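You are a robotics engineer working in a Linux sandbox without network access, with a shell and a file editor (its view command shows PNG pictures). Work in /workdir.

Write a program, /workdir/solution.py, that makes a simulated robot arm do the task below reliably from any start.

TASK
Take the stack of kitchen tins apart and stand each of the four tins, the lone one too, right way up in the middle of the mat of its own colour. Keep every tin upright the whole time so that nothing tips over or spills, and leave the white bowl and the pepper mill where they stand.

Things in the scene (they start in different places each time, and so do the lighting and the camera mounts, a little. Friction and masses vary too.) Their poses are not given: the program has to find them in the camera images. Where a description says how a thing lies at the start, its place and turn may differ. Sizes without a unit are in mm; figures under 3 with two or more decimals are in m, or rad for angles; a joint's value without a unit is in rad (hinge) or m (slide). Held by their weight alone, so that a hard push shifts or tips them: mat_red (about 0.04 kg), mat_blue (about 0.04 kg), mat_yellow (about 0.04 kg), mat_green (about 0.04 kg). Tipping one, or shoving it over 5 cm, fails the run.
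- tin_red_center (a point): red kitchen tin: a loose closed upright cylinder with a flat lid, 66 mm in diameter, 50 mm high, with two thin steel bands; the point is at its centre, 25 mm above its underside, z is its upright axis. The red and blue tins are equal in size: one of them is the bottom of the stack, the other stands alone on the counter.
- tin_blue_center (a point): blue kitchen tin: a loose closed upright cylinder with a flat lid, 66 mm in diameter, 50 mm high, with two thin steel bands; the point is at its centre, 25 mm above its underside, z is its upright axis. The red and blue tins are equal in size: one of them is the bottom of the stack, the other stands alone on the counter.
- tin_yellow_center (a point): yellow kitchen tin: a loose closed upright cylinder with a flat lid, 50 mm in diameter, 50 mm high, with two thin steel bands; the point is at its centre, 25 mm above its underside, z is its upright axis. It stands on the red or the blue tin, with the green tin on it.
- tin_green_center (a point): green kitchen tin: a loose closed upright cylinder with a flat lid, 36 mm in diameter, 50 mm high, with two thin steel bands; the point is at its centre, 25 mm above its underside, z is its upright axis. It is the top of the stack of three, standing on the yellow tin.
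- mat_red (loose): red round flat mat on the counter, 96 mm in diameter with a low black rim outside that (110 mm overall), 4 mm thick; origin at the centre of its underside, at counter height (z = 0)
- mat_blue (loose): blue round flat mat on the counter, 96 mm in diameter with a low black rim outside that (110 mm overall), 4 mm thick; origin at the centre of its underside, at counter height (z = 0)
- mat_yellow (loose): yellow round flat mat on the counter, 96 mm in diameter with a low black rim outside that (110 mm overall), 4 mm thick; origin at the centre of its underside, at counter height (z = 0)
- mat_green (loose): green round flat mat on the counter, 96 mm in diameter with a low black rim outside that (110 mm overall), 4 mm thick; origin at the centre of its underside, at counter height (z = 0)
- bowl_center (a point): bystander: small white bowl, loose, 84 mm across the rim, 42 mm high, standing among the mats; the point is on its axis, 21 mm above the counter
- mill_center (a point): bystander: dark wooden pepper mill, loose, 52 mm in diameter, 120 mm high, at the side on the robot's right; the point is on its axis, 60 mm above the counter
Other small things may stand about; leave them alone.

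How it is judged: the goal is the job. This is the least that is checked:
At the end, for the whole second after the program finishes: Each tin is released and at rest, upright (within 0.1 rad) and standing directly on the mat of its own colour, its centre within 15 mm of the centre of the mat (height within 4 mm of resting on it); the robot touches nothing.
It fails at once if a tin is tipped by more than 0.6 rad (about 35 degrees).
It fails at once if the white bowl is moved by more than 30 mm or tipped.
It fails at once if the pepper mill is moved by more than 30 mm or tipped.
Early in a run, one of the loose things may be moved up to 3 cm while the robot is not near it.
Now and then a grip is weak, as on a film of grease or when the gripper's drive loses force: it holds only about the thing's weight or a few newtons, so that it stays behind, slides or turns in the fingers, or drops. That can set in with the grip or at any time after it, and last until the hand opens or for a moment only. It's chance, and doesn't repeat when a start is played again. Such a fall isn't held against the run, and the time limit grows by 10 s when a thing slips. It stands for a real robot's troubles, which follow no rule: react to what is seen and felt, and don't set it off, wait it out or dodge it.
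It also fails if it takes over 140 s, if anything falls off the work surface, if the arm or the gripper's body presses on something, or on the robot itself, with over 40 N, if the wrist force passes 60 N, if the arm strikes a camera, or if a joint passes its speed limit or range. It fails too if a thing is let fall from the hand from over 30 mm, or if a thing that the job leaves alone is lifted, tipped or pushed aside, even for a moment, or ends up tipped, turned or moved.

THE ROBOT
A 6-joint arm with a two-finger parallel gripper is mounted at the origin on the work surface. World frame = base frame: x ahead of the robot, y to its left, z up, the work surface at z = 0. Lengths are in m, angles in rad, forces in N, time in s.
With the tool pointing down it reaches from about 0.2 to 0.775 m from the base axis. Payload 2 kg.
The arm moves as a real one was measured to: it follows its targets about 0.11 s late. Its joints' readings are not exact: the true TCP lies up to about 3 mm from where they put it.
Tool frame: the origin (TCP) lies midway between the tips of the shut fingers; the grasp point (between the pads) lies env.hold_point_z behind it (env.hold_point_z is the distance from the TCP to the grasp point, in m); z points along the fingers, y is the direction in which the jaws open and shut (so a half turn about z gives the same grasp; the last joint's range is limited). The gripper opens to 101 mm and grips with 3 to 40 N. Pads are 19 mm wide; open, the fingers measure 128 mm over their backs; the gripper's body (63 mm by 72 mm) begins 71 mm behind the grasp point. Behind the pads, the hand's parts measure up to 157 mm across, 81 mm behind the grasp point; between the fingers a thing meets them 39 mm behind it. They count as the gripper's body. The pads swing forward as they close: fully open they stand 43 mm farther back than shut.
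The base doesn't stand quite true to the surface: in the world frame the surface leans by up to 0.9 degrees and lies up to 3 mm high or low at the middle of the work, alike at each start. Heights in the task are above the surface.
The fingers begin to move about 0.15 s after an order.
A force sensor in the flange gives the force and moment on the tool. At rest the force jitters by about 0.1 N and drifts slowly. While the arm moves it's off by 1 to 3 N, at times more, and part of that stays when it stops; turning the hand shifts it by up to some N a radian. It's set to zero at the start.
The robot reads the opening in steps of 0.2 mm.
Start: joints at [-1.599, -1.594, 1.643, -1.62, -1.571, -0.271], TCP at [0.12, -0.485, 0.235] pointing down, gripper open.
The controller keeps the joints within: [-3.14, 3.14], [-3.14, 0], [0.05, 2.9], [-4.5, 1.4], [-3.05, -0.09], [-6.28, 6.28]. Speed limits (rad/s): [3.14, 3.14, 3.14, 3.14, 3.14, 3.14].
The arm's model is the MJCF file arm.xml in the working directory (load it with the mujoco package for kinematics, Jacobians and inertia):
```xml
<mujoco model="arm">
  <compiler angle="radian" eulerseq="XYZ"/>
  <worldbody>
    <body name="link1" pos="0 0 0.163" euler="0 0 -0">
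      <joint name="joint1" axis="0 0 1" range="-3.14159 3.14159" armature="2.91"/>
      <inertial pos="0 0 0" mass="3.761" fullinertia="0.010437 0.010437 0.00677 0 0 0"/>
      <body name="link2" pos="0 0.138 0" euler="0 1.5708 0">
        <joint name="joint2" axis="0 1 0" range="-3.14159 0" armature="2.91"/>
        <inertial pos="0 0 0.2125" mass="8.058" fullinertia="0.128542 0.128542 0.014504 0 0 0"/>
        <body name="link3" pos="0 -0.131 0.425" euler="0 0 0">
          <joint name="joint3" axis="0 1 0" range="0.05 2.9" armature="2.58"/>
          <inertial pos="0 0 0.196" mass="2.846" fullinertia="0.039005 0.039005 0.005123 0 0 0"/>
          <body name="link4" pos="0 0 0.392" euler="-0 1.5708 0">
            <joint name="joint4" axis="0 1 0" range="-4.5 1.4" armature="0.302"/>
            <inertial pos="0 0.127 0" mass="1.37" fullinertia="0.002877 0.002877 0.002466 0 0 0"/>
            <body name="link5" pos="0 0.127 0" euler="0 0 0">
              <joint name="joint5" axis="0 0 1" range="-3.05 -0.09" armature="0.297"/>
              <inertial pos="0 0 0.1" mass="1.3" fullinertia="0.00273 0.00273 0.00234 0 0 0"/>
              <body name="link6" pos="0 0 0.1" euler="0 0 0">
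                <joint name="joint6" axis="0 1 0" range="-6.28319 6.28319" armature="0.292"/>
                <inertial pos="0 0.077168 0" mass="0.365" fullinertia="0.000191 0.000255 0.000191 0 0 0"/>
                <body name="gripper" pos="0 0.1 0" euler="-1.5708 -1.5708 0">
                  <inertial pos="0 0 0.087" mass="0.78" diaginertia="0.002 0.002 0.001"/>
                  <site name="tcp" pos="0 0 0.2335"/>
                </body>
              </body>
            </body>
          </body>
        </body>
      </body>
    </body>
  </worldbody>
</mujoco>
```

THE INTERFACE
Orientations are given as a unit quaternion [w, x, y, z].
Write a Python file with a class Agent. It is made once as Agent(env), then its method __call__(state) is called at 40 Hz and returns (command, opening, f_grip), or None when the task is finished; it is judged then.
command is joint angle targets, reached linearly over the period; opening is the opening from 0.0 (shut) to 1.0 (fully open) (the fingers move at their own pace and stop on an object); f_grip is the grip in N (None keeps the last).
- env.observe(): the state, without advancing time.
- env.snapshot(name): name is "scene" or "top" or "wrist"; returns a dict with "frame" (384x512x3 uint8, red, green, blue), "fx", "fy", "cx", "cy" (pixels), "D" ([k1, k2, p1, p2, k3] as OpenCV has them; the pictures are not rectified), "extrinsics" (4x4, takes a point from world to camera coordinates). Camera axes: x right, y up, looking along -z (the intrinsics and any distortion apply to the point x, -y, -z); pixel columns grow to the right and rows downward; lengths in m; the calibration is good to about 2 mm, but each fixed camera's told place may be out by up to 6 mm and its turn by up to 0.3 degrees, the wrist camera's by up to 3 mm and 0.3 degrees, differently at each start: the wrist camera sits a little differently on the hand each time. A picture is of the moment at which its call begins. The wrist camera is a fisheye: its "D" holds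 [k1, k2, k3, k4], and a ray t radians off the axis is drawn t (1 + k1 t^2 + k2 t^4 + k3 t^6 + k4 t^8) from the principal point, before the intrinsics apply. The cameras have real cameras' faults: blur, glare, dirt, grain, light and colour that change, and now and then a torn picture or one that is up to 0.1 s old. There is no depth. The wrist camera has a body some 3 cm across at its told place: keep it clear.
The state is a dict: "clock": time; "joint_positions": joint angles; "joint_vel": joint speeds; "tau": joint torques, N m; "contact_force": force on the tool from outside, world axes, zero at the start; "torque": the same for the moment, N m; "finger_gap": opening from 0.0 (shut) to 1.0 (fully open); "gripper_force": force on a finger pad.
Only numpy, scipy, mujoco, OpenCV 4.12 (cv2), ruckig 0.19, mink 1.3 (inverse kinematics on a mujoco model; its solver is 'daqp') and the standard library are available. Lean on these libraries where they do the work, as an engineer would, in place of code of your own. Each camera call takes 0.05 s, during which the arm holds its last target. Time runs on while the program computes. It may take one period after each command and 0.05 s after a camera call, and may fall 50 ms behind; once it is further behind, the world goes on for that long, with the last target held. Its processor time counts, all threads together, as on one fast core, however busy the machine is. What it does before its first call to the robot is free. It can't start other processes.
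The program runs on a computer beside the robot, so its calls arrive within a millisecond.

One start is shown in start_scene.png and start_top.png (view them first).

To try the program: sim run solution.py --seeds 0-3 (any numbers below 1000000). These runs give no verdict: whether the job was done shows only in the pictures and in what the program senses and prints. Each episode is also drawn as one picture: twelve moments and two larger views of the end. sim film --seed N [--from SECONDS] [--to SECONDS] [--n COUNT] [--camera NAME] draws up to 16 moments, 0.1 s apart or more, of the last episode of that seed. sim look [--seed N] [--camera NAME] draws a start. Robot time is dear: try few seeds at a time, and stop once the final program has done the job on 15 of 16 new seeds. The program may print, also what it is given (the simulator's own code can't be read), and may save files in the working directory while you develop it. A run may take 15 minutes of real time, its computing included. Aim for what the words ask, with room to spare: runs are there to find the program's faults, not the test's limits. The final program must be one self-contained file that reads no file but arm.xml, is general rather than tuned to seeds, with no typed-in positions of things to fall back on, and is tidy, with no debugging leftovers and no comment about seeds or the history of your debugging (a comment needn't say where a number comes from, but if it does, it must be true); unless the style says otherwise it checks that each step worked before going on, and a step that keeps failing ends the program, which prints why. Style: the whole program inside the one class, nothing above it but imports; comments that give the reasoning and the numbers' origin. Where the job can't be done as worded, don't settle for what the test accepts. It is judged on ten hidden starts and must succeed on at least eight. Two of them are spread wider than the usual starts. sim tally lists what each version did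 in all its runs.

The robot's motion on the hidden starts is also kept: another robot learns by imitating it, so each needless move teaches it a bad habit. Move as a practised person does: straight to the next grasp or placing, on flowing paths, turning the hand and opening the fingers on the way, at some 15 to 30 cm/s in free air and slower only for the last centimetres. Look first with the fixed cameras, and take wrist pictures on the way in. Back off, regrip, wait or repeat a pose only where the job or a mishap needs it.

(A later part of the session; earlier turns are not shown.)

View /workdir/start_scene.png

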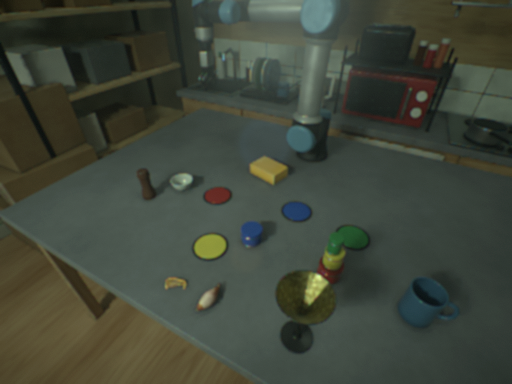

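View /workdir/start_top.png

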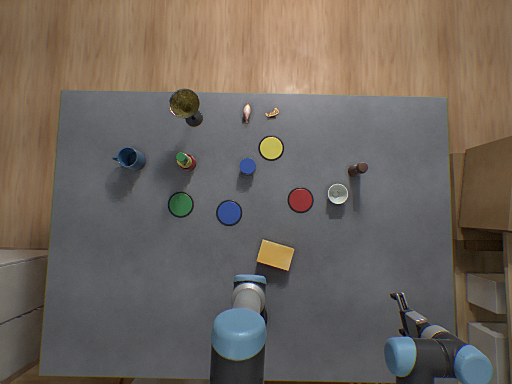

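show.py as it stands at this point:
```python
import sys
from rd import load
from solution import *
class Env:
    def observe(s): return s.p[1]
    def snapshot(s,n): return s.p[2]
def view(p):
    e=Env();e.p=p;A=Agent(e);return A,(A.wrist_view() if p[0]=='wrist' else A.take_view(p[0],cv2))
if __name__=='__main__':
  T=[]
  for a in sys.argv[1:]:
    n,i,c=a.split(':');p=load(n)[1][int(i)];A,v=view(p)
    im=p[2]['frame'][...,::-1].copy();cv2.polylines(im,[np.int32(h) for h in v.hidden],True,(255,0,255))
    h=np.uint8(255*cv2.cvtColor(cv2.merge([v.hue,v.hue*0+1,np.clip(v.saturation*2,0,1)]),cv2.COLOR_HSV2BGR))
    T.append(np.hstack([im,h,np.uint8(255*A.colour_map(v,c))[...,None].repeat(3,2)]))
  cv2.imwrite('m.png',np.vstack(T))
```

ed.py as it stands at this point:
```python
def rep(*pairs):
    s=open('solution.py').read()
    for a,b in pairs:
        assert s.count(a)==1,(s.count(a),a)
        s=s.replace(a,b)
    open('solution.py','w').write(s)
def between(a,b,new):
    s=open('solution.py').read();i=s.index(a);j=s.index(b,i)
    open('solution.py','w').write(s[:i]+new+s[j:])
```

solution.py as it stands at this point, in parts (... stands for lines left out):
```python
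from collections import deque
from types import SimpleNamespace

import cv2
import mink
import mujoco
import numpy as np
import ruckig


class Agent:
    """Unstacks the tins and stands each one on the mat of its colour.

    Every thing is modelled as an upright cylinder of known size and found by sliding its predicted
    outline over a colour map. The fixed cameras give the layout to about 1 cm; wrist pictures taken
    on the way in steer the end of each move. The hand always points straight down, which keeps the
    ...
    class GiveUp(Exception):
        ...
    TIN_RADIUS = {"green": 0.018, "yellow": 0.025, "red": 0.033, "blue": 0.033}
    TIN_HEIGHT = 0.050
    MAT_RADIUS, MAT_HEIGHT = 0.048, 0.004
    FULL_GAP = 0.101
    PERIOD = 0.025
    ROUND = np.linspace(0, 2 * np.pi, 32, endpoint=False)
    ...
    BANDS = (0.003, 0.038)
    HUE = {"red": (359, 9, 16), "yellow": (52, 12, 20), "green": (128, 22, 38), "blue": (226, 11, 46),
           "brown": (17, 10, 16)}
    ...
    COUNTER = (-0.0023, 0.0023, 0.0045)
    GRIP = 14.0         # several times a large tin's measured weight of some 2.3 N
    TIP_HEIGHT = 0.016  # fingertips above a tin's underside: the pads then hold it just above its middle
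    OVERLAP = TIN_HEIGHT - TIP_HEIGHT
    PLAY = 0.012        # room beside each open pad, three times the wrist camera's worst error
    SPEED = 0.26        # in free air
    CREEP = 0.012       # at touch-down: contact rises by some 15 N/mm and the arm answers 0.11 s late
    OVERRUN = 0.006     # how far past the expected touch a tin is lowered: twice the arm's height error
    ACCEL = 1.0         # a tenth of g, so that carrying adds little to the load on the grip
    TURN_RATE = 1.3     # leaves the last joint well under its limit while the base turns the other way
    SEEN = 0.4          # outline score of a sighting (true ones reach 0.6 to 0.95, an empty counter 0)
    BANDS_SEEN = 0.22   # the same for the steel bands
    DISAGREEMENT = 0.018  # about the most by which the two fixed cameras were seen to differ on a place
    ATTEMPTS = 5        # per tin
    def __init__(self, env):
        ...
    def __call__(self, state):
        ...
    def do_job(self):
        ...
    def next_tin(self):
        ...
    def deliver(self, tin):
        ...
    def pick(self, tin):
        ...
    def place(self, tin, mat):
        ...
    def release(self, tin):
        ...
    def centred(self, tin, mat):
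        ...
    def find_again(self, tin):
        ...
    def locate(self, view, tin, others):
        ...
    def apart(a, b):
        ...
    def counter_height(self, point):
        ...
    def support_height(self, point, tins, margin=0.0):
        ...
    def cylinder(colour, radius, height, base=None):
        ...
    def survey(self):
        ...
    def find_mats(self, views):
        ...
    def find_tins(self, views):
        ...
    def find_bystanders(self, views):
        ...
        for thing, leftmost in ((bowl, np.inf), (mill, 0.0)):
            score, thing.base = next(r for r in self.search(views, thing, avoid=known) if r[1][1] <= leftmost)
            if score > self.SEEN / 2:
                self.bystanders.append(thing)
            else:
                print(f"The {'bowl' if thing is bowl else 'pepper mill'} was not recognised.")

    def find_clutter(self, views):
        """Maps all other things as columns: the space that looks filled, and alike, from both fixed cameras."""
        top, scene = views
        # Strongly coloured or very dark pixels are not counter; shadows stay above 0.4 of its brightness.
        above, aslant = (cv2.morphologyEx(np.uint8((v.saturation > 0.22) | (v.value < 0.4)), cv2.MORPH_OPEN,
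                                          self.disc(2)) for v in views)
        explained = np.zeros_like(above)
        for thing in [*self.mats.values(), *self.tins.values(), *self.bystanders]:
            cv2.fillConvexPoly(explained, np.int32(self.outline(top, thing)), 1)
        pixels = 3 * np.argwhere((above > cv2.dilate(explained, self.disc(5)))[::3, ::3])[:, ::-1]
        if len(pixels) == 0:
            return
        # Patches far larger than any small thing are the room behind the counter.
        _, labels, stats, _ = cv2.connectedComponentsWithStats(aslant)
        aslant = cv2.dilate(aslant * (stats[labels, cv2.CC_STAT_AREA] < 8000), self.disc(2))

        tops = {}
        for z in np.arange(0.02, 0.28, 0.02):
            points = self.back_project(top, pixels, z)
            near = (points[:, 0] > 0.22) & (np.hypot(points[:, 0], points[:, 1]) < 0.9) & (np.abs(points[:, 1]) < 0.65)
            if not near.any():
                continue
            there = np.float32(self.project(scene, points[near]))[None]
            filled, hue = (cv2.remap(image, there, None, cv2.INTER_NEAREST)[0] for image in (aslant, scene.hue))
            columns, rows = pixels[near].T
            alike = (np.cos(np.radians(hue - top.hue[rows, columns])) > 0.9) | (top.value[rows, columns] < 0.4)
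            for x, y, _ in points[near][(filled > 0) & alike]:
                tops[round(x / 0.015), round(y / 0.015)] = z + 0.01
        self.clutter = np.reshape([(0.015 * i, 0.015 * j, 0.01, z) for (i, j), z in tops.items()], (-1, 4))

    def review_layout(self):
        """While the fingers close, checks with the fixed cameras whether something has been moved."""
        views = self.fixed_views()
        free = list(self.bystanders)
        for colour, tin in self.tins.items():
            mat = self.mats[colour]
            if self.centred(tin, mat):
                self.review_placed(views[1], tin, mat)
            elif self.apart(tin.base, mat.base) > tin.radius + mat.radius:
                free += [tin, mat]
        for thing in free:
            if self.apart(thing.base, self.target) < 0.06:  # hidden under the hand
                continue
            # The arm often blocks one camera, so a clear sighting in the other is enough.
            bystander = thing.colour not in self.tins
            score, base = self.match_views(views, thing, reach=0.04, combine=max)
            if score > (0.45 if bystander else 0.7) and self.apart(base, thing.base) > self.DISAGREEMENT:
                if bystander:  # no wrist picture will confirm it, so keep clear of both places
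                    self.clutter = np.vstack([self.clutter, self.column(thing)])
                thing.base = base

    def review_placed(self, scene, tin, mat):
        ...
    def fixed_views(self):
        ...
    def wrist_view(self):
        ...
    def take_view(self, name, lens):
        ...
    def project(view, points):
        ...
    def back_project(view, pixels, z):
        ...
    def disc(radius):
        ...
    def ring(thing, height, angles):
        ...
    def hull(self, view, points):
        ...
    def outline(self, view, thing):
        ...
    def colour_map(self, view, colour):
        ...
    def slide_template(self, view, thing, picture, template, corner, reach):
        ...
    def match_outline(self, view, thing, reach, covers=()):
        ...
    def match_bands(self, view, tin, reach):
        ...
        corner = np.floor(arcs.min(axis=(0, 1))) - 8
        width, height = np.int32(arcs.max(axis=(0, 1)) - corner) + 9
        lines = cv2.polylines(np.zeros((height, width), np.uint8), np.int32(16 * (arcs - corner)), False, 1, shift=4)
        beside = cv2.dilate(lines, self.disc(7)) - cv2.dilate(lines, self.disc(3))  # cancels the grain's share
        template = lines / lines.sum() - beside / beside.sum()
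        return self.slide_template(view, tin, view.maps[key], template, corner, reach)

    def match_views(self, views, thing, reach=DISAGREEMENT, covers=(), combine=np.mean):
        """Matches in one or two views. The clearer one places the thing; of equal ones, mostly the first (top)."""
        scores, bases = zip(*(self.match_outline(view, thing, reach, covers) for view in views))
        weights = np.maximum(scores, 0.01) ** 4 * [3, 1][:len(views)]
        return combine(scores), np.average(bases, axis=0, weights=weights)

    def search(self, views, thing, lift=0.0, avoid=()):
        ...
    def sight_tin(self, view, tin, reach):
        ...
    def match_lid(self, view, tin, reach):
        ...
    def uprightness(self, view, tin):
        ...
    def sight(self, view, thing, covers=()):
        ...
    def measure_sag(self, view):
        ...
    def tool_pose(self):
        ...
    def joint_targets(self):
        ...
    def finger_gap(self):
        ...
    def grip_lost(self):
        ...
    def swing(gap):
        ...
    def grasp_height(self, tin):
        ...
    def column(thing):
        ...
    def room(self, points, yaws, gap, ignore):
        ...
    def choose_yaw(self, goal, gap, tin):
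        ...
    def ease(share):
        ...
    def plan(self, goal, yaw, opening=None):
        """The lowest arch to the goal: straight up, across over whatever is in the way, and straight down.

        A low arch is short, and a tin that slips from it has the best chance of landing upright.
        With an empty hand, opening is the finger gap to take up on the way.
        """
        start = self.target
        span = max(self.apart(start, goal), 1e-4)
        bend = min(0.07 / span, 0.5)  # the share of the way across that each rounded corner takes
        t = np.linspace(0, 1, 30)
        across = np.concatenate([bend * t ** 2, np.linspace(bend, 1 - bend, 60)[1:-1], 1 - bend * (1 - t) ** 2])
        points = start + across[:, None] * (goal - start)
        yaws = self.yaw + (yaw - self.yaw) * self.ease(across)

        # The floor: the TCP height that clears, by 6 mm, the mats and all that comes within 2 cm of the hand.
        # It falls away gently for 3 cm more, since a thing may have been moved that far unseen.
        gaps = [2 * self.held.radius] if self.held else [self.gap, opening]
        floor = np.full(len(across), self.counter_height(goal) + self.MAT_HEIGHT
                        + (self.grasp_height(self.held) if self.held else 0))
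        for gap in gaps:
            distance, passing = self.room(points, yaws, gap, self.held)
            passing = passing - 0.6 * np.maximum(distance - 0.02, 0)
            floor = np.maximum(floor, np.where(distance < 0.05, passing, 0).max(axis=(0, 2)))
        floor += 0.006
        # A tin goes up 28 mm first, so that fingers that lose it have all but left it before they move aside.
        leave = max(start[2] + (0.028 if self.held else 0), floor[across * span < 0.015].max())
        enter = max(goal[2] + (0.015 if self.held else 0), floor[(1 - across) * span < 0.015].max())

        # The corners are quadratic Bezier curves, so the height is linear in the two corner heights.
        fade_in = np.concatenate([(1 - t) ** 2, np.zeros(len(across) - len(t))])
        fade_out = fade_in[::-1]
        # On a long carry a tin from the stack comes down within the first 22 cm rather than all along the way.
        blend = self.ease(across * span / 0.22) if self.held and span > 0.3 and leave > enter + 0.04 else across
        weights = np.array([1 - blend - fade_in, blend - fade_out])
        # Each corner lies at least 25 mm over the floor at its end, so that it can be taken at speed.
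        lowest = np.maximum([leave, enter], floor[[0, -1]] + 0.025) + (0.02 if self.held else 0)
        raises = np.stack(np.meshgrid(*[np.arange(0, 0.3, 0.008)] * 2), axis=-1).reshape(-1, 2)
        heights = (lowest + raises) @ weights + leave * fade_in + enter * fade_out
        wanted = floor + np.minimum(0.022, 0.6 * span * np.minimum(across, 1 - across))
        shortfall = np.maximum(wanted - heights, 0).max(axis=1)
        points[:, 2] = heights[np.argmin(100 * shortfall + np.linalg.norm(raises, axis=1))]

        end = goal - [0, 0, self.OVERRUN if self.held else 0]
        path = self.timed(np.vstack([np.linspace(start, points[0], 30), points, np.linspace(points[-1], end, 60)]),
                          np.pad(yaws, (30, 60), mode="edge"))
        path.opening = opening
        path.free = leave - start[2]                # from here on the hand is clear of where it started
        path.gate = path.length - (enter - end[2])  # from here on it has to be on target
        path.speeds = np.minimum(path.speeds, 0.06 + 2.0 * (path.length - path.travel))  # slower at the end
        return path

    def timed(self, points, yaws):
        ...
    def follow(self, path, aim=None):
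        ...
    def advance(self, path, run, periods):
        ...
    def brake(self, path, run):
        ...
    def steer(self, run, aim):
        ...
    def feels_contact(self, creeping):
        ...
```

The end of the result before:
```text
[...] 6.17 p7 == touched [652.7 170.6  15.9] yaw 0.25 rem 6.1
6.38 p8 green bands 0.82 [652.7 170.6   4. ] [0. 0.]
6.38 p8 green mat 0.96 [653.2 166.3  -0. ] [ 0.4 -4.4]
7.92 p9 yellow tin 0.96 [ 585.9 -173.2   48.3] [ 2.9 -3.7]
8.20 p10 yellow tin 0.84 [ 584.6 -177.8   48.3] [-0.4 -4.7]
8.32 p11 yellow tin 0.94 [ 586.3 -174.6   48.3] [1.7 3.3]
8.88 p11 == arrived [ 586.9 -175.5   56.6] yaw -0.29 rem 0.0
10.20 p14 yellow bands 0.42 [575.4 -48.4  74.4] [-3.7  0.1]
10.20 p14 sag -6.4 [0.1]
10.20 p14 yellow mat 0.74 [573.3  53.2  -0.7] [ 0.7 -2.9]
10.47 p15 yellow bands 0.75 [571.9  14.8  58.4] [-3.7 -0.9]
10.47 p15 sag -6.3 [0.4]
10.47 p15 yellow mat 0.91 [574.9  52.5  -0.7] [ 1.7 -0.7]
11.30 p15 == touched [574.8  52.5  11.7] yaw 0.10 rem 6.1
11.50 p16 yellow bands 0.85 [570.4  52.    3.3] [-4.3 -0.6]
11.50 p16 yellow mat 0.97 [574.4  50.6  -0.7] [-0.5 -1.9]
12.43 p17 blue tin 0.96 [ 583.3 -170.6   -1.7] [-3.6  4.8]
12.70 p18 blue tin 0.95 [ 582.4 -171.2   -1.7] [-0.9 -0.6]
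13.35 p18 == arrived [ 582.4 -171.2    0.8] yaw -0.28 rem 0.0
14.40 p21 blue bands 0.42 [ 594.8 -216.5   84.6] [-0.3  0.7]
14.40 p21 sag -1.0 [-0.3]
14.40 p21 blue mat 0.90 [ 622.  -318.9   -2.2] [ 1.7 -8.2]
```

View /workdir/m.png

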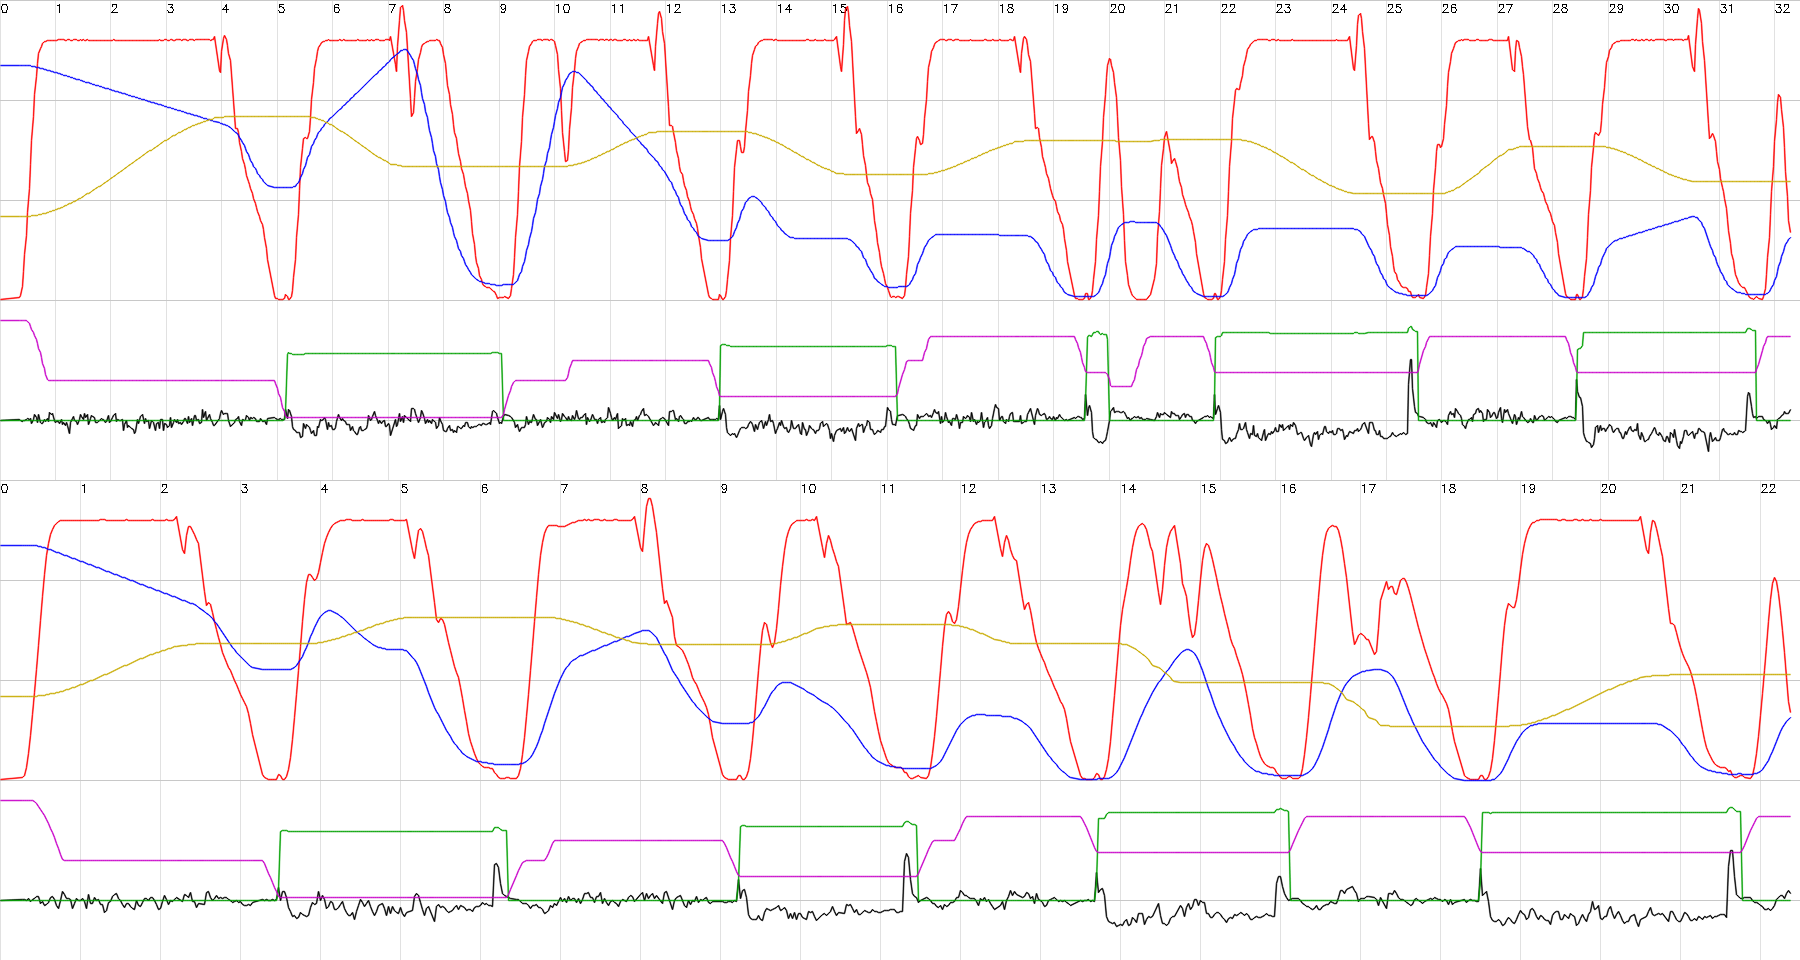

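```bash
cd /workdir; cat > t7.py <<'E'
import sys,glob
from show import *
class E2:
    def __init__(s,P): s.P=P
    def observe(s): return s.P[0][1]
    def snapshot(s,n): return s.P[0 if n=='top' else 1][2]
for n in sys.argv[1:]:
    L,P,N=load(n);A=Agent(E2(P));A.survey();o=[]
    def mv(g,tin,op):
        y=A.choose_yaw(g,2*tin.radius+.024,tin);p=A.plan(g,y,op);top=p.poses[:,2].max()-max(g[2],A.target[2]);w=''
        gap=max(A.gap,op) if op else 2*tin.radius
        d,ps=A.room(p.poses[:,:3],p.poses[:,3],gap,tin)
        if top>.105:
            k=np.unravel_index(np.argmax(np.where(d<.05,ps-.6*np.maximum(d-.02,0),0)),d.shape);w='(p%d o%d d%.0f)'%(k[0],k[2],d[k[0],:,k[2]].min()*1000)
        o.append('%3.0f/%+.1f%s'%(top*1000,y-A.yaw,w));A.target=g;A.yaw=y;A.gap=2*tin.radius+.024
    while (t:=A.next_tin()):
        m=A.mats[t.colour];mv(t.base+[0,0,A.grasp_height(t)],t,2*t.radius+.024);A.held=t
        mv(m.base+[0,0,.004+A.grasp_height(t)],t,None);A.held=None;t.base=m.base+[0,0,.004]
    print(n,' '.join(o))
E
python t7.py 0 1 2 3 4 5 i6 i7 i8 i9 $(seq 10 17); python show.py 14:11:yellow 14:7:green 12:0:green
```

View /workdir/m.png

```text
0   0/+1.4  47/+0.3  67/-0.3  46/+0.2  53/-0.1 210/+1.0(p1 o163 d48) 181/-0.3(p1 o163 d41)  66/-0.8
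1   0/+1.0  45/+0.8  63/-0.8  47/+0.6  54/-0.6 254/+0.4(p0 o158 d49) 235/+0.1(p0 o158 d43) 122/+0.2(p3 o158 d47)
2   0/+1.5  43/-0.4  68/+0.4  48/-0.6  54/+0.0  78/+1.1  53/+0.1  83/-1.0
3   0/+2.0  44/-0.7  63/+0.7  46/-0.9  58/-0.3  83/+1.4 123/+0.3(p1 o168 d45)  51/-0.7
4   0/+1.5  47/-0.3  72/+0.3  41/+0.3  61/-0.7  54/+0.3  49/+0.2  81/+0.2
5   0/+0.8  39/+0.3 158/-0.3(p1 o168 d49)  65/-0.2 237/+0.2(p1 o168 d40) 130/-1.0(p3 o176 d36)  90/-0.6  69/-0.3
i6   0/+0.6  44/+1.2  65/-1.2  50/+1.6  60/-0.5  67/-0.5  49/-0.4 100/-0.2
i7   0/+1.4  44/-0.8  63/+0.8  46/-0.5  55/+0.5 108/-0.2(p3 o168 d47) 121/+0.6(p3 o168 d22)  96/-0.0
i8   0/+1.2  43/-1.5  64/+0.4  46/+0.9 135/-1.3(p0 o40 d-5)  51/+0.5  49/+0.3  51/+0.3
i9   0/+1.6  51/-0.0  64/+0.0  42/-0.3  54/-0.5  51/+0.5  49/+0.3  51/+0.3
10   0/+1.0  45/+0.6  62/-0.6  49/+0.9  54/-0.6  51/-0.3  49/-0.0  51/-0.5
11   0/+0.8  44/+0.1  66/-0.3  48/+0.9  54/-0.4  51/+0.1  49/-0.6  82/+1.1
12   0/+2.0 139/-1.0(p0 o106 d44) 169/+0.7(p0 o106 d38)  46/-0.9  55/+0.7  73/-1.1  50/+0.9  81/-0.7
13   0/+1.4  47/+0.1  63/-0.1  83/-0.5 120/+0.2(p3 o96 d46)  78/-0.3  53/+0.3  51/-0.0
14   0/+1.1  61/+0.5 104/-0.5  42/+0.4  54/-0.4 129/-0.8(p5 o4 d45) 105/-0.8  51/+1.0
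15   0/+1.0  44/+0.6  67/-0.6  49/+0.9  54/-0.3 147/-0.7(p3 o163 d17)  59/+0.1  51/+0.5
16   0/+0.9  43/+0.2  65/-0.2  49/+0.9  54/-0.3  83/-0.8  49/+0.2  82/+1.2
17   0/+1.8  56/-0.5 100/+0.5  46/-0.1  53/-0.1  51/-0.3  50/+0.6  83/-1.3
```

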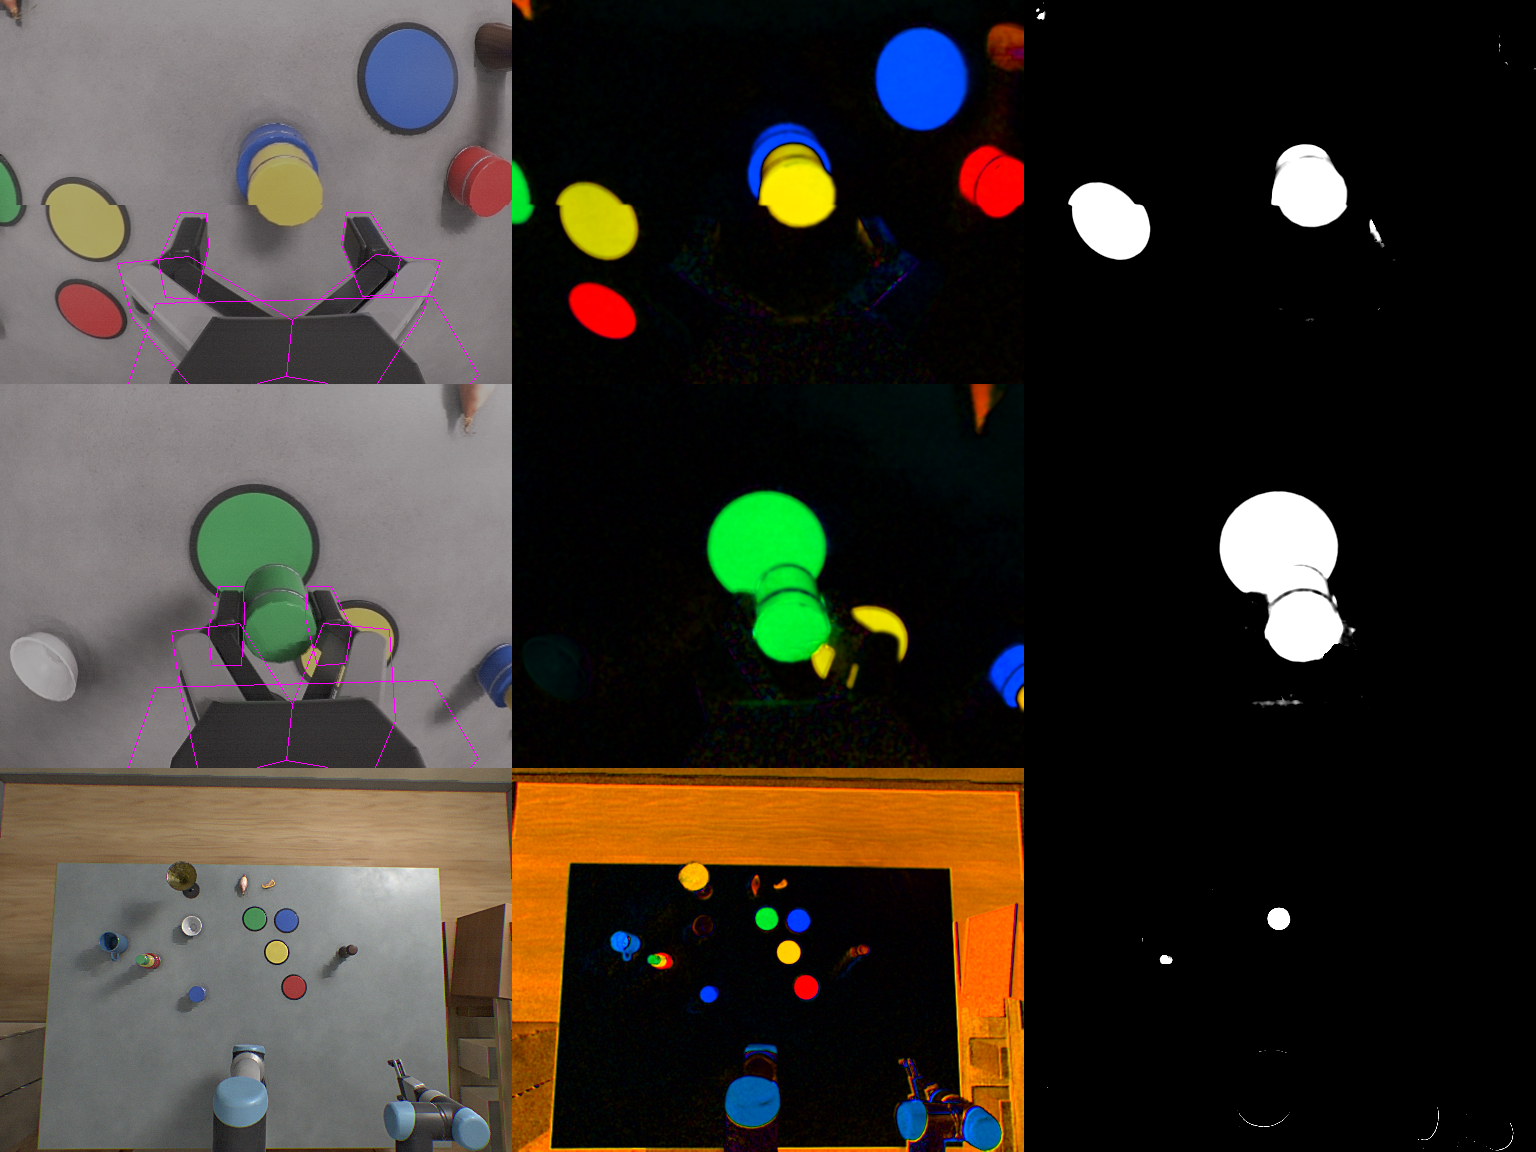

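```bash
cd /workdir; python - <<'E'
from ed import *
between('    def find_clutter','    def review_layout','''    def find_clutter(self, views):
        """Maps all other things as columns: the space that looks filled, and alike, from both fixed cameras."""
        top, scene = views
        above = self.patches(top, without=[*self.mats.values(), *self.tins.values(), *self.bystanders])
        aslant = cv2.dilate(self.patches(scene), self.disc(2))  # widened for the cameras' disagreement
        rows, columns = 3 * np.array(np.nonzero(above[::3, ::3]))  # 3 pixels are 13 mm
        if len(rows) == 0:
            return
        levels = np.arange(0.02, 0.28, 0.02)
        rows, columns, z = np.tile(rows, len(levels)), np.tile(columns, len(levels)), np.repeat(levels, len(rows))
        points = self.back_project(top, np.column_stack([columns, rows]), z[:, None])
        there = self.project(scene, points)[:, ::-1].T
        patch, hue = (ndimage.map_coordinates(image, there, order=0) for image in (aslant, scene.hue))
        alike = (np.cos(np.radians(hue - top.hue[rows, columns])) > 0.9) | (top.value[rows, columns] < 0.4)
        filled = (patch > 0) & alike & (points[:, 0] > 0.22) & (np.hypot(points[:, 0], points[:, 1]) < 0.9)
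        # Rays to two different things can cross in empty air. Of the top view's patches that meet one
        # of the scene view's, those with a far smaller share than the best are such ghosts.
        votes = np.zeros((above.max() + 1, aslant.max() + 1))
        np.add.at(votes, (above[rows, columns], patch), filled)
        filled &= (votes > 0.4 * votes.max(axis=0))[above[rows, columns], patch]
        tops = {(round(x / 0.015), round(y / 0.015)): z + 0.01 for x, y, z in points[filled]}  # the highest is last
        self.clutter = np.reshape([(0.015 * i, 0.015 * j, 0.01, z) for (i, j), z in tops.items()], (-1, 4))

    def patches(self, view, without=()):
        """Numbers the patches of a picture that show small things."""
        # Strongly coloured or very dark pixels are not counter; shadows stay above 0.4 of its brightness.
        mask = np.uint8((view.saturation > 0.22) | (view.value < 0.4))
        # Runs longer than any small thing (the largest spans some 65 pixels) are the room around the counter.
        ignored = np.maximum(*(cv2.morphologyEx(cv2.medianBlur(mask, 5), cv2.MORPH_OPEN, np.ones(line, np.uint8))
                               for line in ((1, 101), (121, 1))))
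        known = np.zeros_like(mask)
        for thing in without:
            cv2.fillConvexPoly(known, np.int32(self.outline(view, thing)), 1)
        mask[(ignored | cv2.dilate(known, self.disc(5))) > 0] = 0
        return cv2.connectedComponents(cv2.morphologyEx(mask, cv2.MORPH_OPEN, self.disc(2)), ltype=cv2.CV_16U)[1]

''')
rep(('import ruckig\n','import ruckig\nfrom scipy import ndimage\n'),
('''        # It falls away gently for 3 cm more, since a thing may have been moved that far unseen.
''','''        # It falls away gently for 3 cm more, since a thing may have been moved that far unseen. But there is
        # no point in climbing over a tall thing that the hand comes just as close to at one end anyway.
'''),
('''            passing = passing - 0.6 * np.maximum(distance - 0.02, 0)
            floor = np.maximum(floor, np.where(distance < 0.05, passing, 0).max(axis=(0, 2)))
''','''            at_ends = distance[:, [0, -1]].min(axis=1, keepdims=True)
            margin = np.where(passing > max(start[2], goal[2]) + 0.06, np.clip(at_ends - 0.008, 0.02, 0.05), 0.05)
            passing = passing - 0.6 * np.maximum(distance - 0.02, 0)
            floor = np.maximum(floor, np.where(distance < margin, passing, 0).max(axis=(0, 2)))
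'''),
(', covers=(), combine=np.mean):',', covers=(), trust=0.75):'),
('''        """Matches in one or two views. The clearer one places the thing; of equal ones, mostly the first (top)."""
''','''        """Matches in one or two views. The clearer one places the thing; of equal ones, mostly the first (top).

        As the other view may be blocked or smudged, the clearer one also makes up the share trust of the score.
        """
'''),
('return combine(scores),','return trust * max(scores) + (1 - trust) * min(scores),'),
('reach=0.04, combine=max','reach=0.04, trust=1.0'))
E
python t7.py 0 1 2 3 4 5 i6 i7 i8 i9 $(seq 10 17)
cat > t8.py <<'E'
import sys,copy
from show import *
class E2:
    def __init__(s,P): s.P=P
    def observe(s): return s.P[0][1]
    def snapshot(s,n): return s.P[0 if n=='top' else 1][2]
T=[];bad=tot=0
for n in sys.argv[2:]:
    P=load(n)[1][:2];A=Agent(E2(P));A.survey();V=A.fixed_views();v=V[0]
    im=cv2.resize(P[0][2]['frame'][...,::-1],None,fx=1.2,fy=1.2)
    for th in [*A.mats.values(),*A.tins.values(),*A.bystanders]: cv2.polylines(im,[np.int32(A.outline(v,th)*1.2+.6)],True,(255,0,255))
    for x,y,r,z in A.clutter: cv2.circle(im,tuple(np.int32(A.project(v,[x,y,0])[0]*1.2).tolist()),1,(0,255-int(z*900),int(z*900)),-1)
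    T.append(im[84:360,108:504])
    if sys.argv[1]=='0':continue
    ths=[*A.mats.values(),*A.tins.values()]
    for th in ths:
      for k in (0,1):
        Q=copy.deepcopy(P);f=Q[k][2]['frame'].copy();m=np.zeros(f.shape[:2],np.uint8);cv2.fillConvexPoly(m,np.int32(A.outline(V[k],th)),1);m=cv2.dilate(m,A.disc(7))
        f[m>0]=np.median(f[150:280,150:400].reshape(-1,3),0);Q[k][2]['frame']=f
        B=Agent(E2(Q));W=B.fixed_views();miss=B.find_mats(W) or B.find_tins(W);tot+=1
        e=miss or max(A.apart(a.base,b.base) for a,b in zip(ths,[*B.mats.values(),*B.tins.values()]))
        if miss or e>.028: bad+=1;print(n,th.colour,th.height,k,e)
print(bad,tot)
while len(T)%4:T.append(T[0]*0)
cv2.imwrite('m.png',np.vstack([np.hstack(T[i:i+4]) for i in range(0,len(T),4)]))
E
python t8.py 1 0 1 2 3 4 5 i6 i7 i8 i9 $(seq 10 17)
```

View /workdir/m.png

```text
0  27/+1.4  47/+0.3  67/-0.3  46/+0.2  53/-0.1  88/+0.5  65/-0.2  66/-0.7
1   0/+1.0  45/+0.8  63/-0.8  47/+0.6  54/-0.6  51/+0.4 152/+0.1(p0 o152 d43)  51/+0.2
2   0/+1.5  43/-0.4  68/+0.4  48/-0.6  54/+0.0  83/+1.1  53/+0.1  83/-1.0
3  70/+2.0  44/-0.7  63/+0.7  51/-0.9  68/-0.3  81/+0.9  49/+0.7  51/-0.7
4   0/+1.5  47/-0.3  72/+0.3  41/+0.3  61/-0.7  54/+0.3  49/+0.2  81/+0.1
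5  59/+2.3  39/+0.1  66/-0.1  81/+0.5  54/+0.1  66/+0.0  49/-0.9  69/-0.3
i6   0/+0.6  44/+1.2  65/-1.2 158/+1.6(p2 o163 d44)  60/-0.5  67/-0.5  49/-0.4  79/-0.2
i7  74/+1.4  44/-0.8  63/+0.8  46/-0.5  55/+0.5  51/+0.1  59/+0.3  82/-0.0
i8   0/+1.2  43/-1.5  64/+0.4  46/+0.9 278/-1.3(p0 o127 d-10)  51/+0.5  49/+0.3  51/+0.6
i9  56/+1.6  47/-0.0  64/+0.0  42/-0.3  54/-0.5  82/+0.5  49/+0.3  51/+0.3
10   0/+1.0  45/+0.6  62/-0.6  49/+0.9  54/-0.6  51/-0.3  49/-0.0  51/-0.5
11   0/+0.8  44/+0.1  66/-0.3  48/+0.9  54/-0.4  51/+0.1  49/-0.6  82/+1.1
12   0/+2.0  76/-1.0  60/+0.7  46/-0.9  55/+0.7  73/-1.1  50/+0.9  81/-0.7
13   0/+1.4  47/+0.1  64/-0.1  40/-0.5  54/+0.2  75/-0.5  53/+0.4  51/-0.0
14   0/+1.1  61/+0.5 104/-0.5  42/+0.4  54/-0.4  60/-0.8 105/-0.8 252/+1.0(p1 o109 d49)
15   0/+1.0  44/+0.6  67/-0.6  49/+0.9  54/-0.3 147/-0.7(p3 o156 d17)  59/+0.1  51/+0.4
16   0/+0.9  43/+0.2  65/-0.2  49/+0.9  54/-0.3  83/-0.8  49/+0.2  82/+1.2
17  70/+1.8  56/-0.5 100/+0.5  46/-0.1  53/-0.1  51/-0.3  50/+0.6  83/-1.3
0 red 0.004 0 the lone tin
3 red 0.004 0 the lone tin
2 288
```

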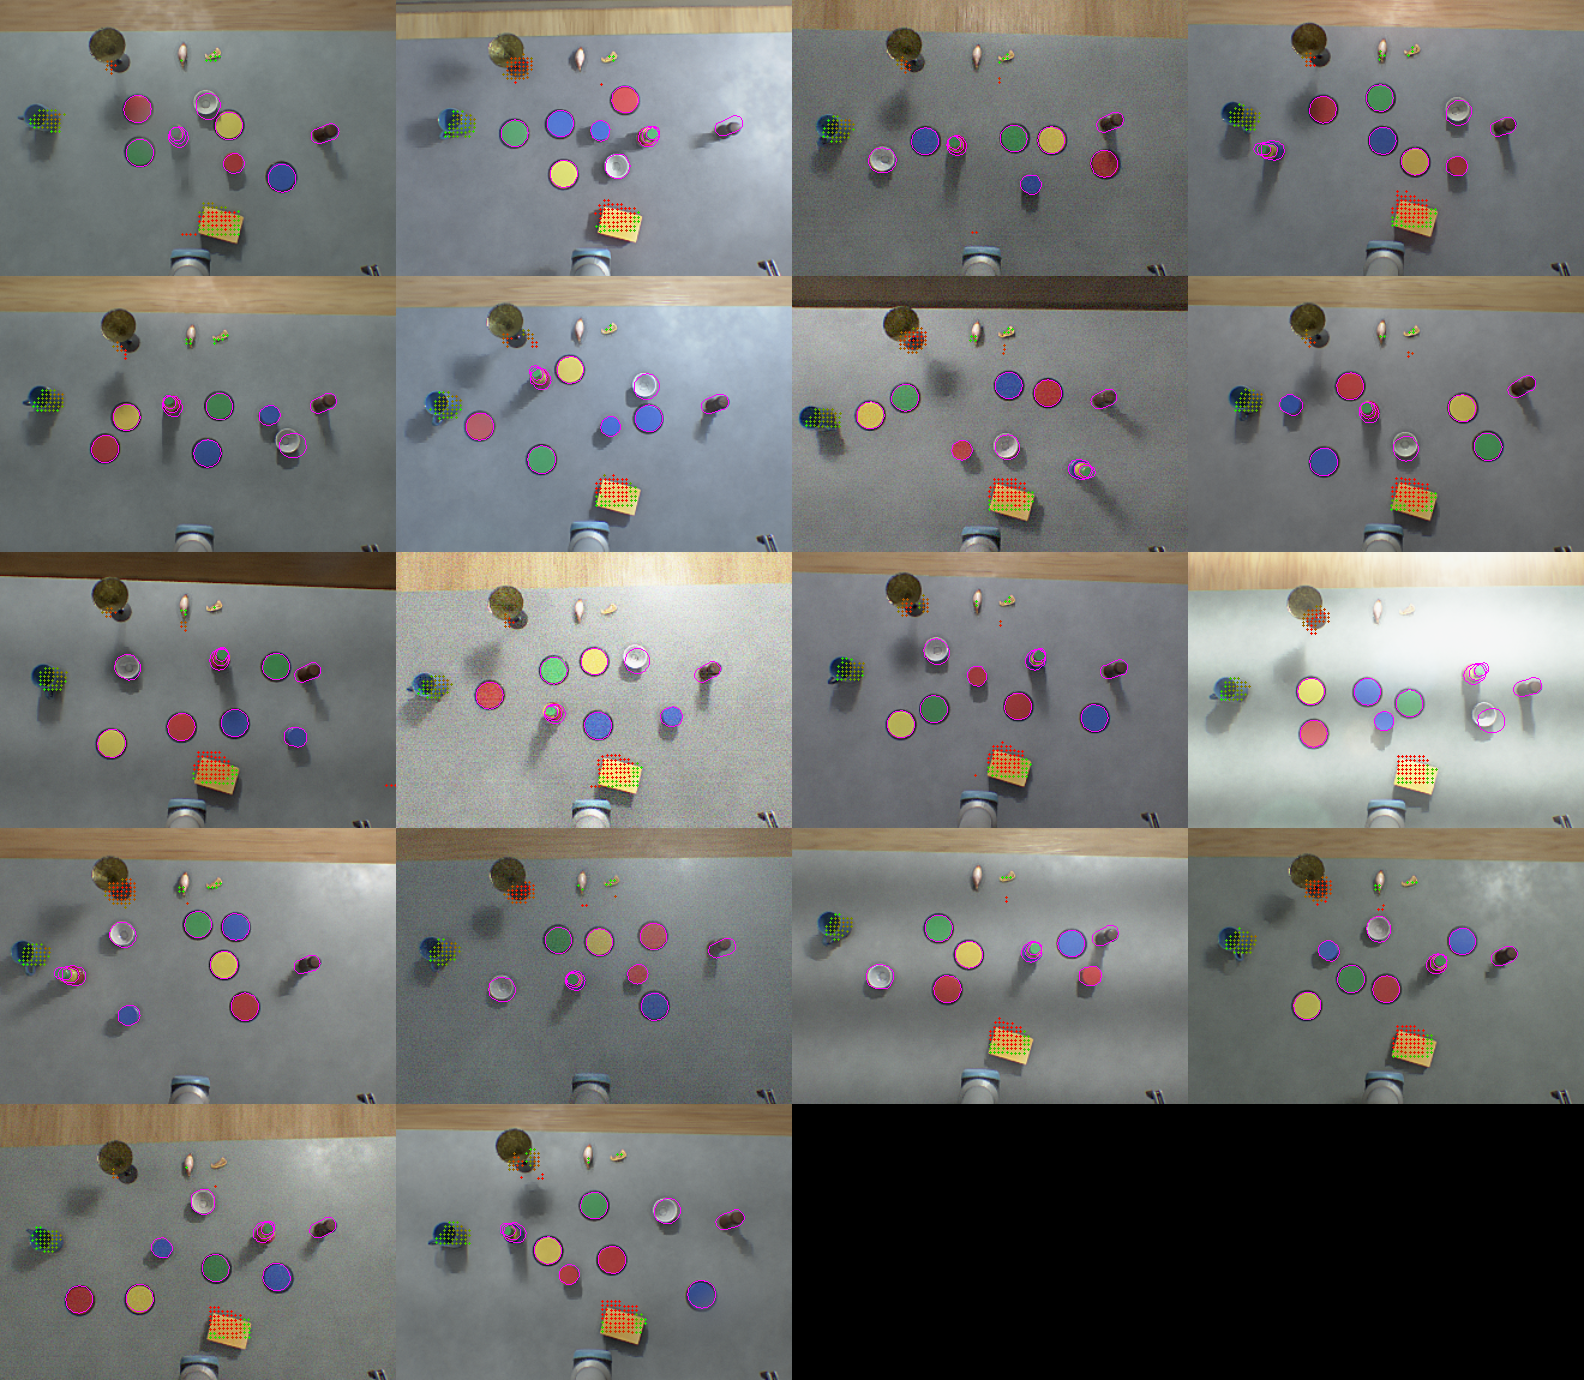

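```bash
cd /workdir; python - <<'E'
from ed import *
between('    def find_clutter','    def review_layout','''    def find_clutter(self, views):
        """Maps all other things as columns: the space that looks filled, and alike, from both fixed cameras."""
        top, scene = views
        # Strongly coloured or very dark pixels are not counter; shadows stay above 0.4 of its brightness.
        above, aslant = (cv2.morphologyEx(np.uint8((view.saturation > 0.22) | (view.value < 0.4)), cv2.MORPH_OPEN,
                                          self.disc(2)) for view in views)
        known = np.zeros_like(above)
        for thing in [*self.mats.values(), *self.tins.values(), *self.bystanders]:
            cv2.fillConvexPoly(known, np.int32(self.outline(top, thing)), 1)
        unknown = (above > cv2.dilate(known, self.disc(5)))[::3, ::3]  # 3 pixels are 13 mm
        if not unknown.any():
            return
        # Patches far larger than any small thing are the room behind the counter.
        _, patches, stats, _ = cv2.connectedComponentsWithStats(aslant)
        patches = ndimage.maximum_filter(patches * (stats[patches, cv2.CC_STAT_AREA] < 8000), size=5)

        # Try each of the top camera's rays at heights 2 cm apart.
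        space = np.repeat(unknown[None], 13, axis=0)
        level, row, column = np.nonzero(space)
        points = self.back_project(top, 3 * np.column_stack([column, row]), 0.02 * (level[:, None] + 1))
        there = self.project(scene, points)[:, ::-1].T
        patch, hue = (ndimage.map_coordinates(image, there, order=0) for image in (patches, scene.hue))
        alike = (np.cos(np.radians(hue - top.hue[3 * row, 3 * column])) > 0.9) | (top.value[3 * row, 3 * column] < 0.4)
        filled = (patch > 0) & alike & (points[:, 0] > 0.23) & (np.hypot(points[:, 0], points[:, 1]) < 0.92)
        # Rays to two different things can cross in empty air. Such a ghost is a speck, or far smaller than
        # the main volume behind the same patch of the scene picture, and does not reach down to the counter.
        space[level, row, column] = filled
        volume = ndimage.label(space, np.ones((3, 3, 3)))[0][level, row, column]
        votes = np.zeros((volume.max() + 1, patch.max() + 1))
        np.add.at(votes, (volume, patch), filled)
        filled &= (votes > 0.4 * votes.max(axis=0) + 20)[volume, patch] | np.isin(volume, volume[level == 0])
        tops = {(round(x / 0.015), round(y / 0.015)): z + 0.01 for x, y, z in points[filled]}  # the highest is last
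        self.clutter = np.reshape([(0.015 * i, 0.015 * j, 0.01, z) for (i, j), z in tops.items()], (-1, 4))

''')
E
python t7.py 0 1 2 3 4 5 i6 i7 i8 i9 $(seq 10 17); python t8.py 0 0 1 2 3 4 5 i6 i7 i8 i9 $(seq 10 17)
```

View /workdir/m.png

```text
0   0/+1.4  47/+0.3  67/-0.3  46/+0.2  53/-0.1  76/+1.1  48/-0.3  66/-0.8
1   0/+1.0  45/+0.8  63/-0.8  47/+0.6  54/-0.6  51/+0.2  48/+0.1  51/+0.2
2   0/+1.5  43/-0.4  68/+0.4  48/-0.6  54/+0.0  83/+1.1  53/+0.1  83/-1.0
3   0/+2.0  44/-0.7  63/+0.7  46/-0.9  58/-0.3  83/+1.4  49/+0.3  51/-0.7
4   0/+1.5  47/-0.3  72/+0.3  41/+0.3  61/-0.7  54/+0.3  49/+0.2  81/+0.1
5   0/+0.8  39/+0.3  61/-0.3  57/-0.2 219/+0.2(p1 o169 d40)  93/-1.0  64/-0.6  69/-0.3
i6   0/+0.6  44/+1.2  65/-1.2  50/+1.6  66/-0.5  67/-0.5  49/-0.4  79/+0.9
i7   0/+1.4  44/-0.8  63/+0.8  46/-0.5  55/+0.5  62/-0.1 123/+0.5(p3 o164 d21)  82/-0.0
i8   0/+1.2  43/-1.5  64/+0.4  46/+0.9 135/-1.3(p0 o40 d-5)  51/+0.5  49/+0.3  51/+0.3
i9   0/+1.6  47/-0.0  64/+0.0  42/-0.3  54/-0.5  51/+0.5  49/+0.3  51/+0.3
10   0/+1.0  45/+0.6  62/-0.6  49/+0.9  54/-0.6  51/-0.3  49/-0.0  51/-0.5
11   0/+0.8  44/+0.1  66/-0.3  48/+0.9  54/-0.4  51/+0.1  49/-0.6  82/+1.1
12   0/+2.0  45/-0.7  63/+0.7  46/-0.9  55/+0.4  69/-1.1  50/+0.9  81/-0.7
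13   0/+1.4  47/+0.1  64/-0.1  40/-0.2  54/+0.2  78/-0.4  48/+0.2  51/-0.0
14   0/+1.1  44/+0.5  68/-0.5  42/+0.4  54/-0.4  60/-0.8 105/-0.8  51/+1.0
15   0/+1.0  44/+0.6  67/-0.6  49/+0.9  54/-0.3  75/-0.7  59/+0.1  51/+0.4
16   0/+0.9  43/+0.2  65/-0.2  49/+0.9  54/-0.3  83/-0.8  49/+0.2  82/+1.2
17   0/+1.8  39/-0.5  67/+0.5  46/-0.1  53/-0.1  51/-0.3  50/+0.6  83/-1.3
0 0
```

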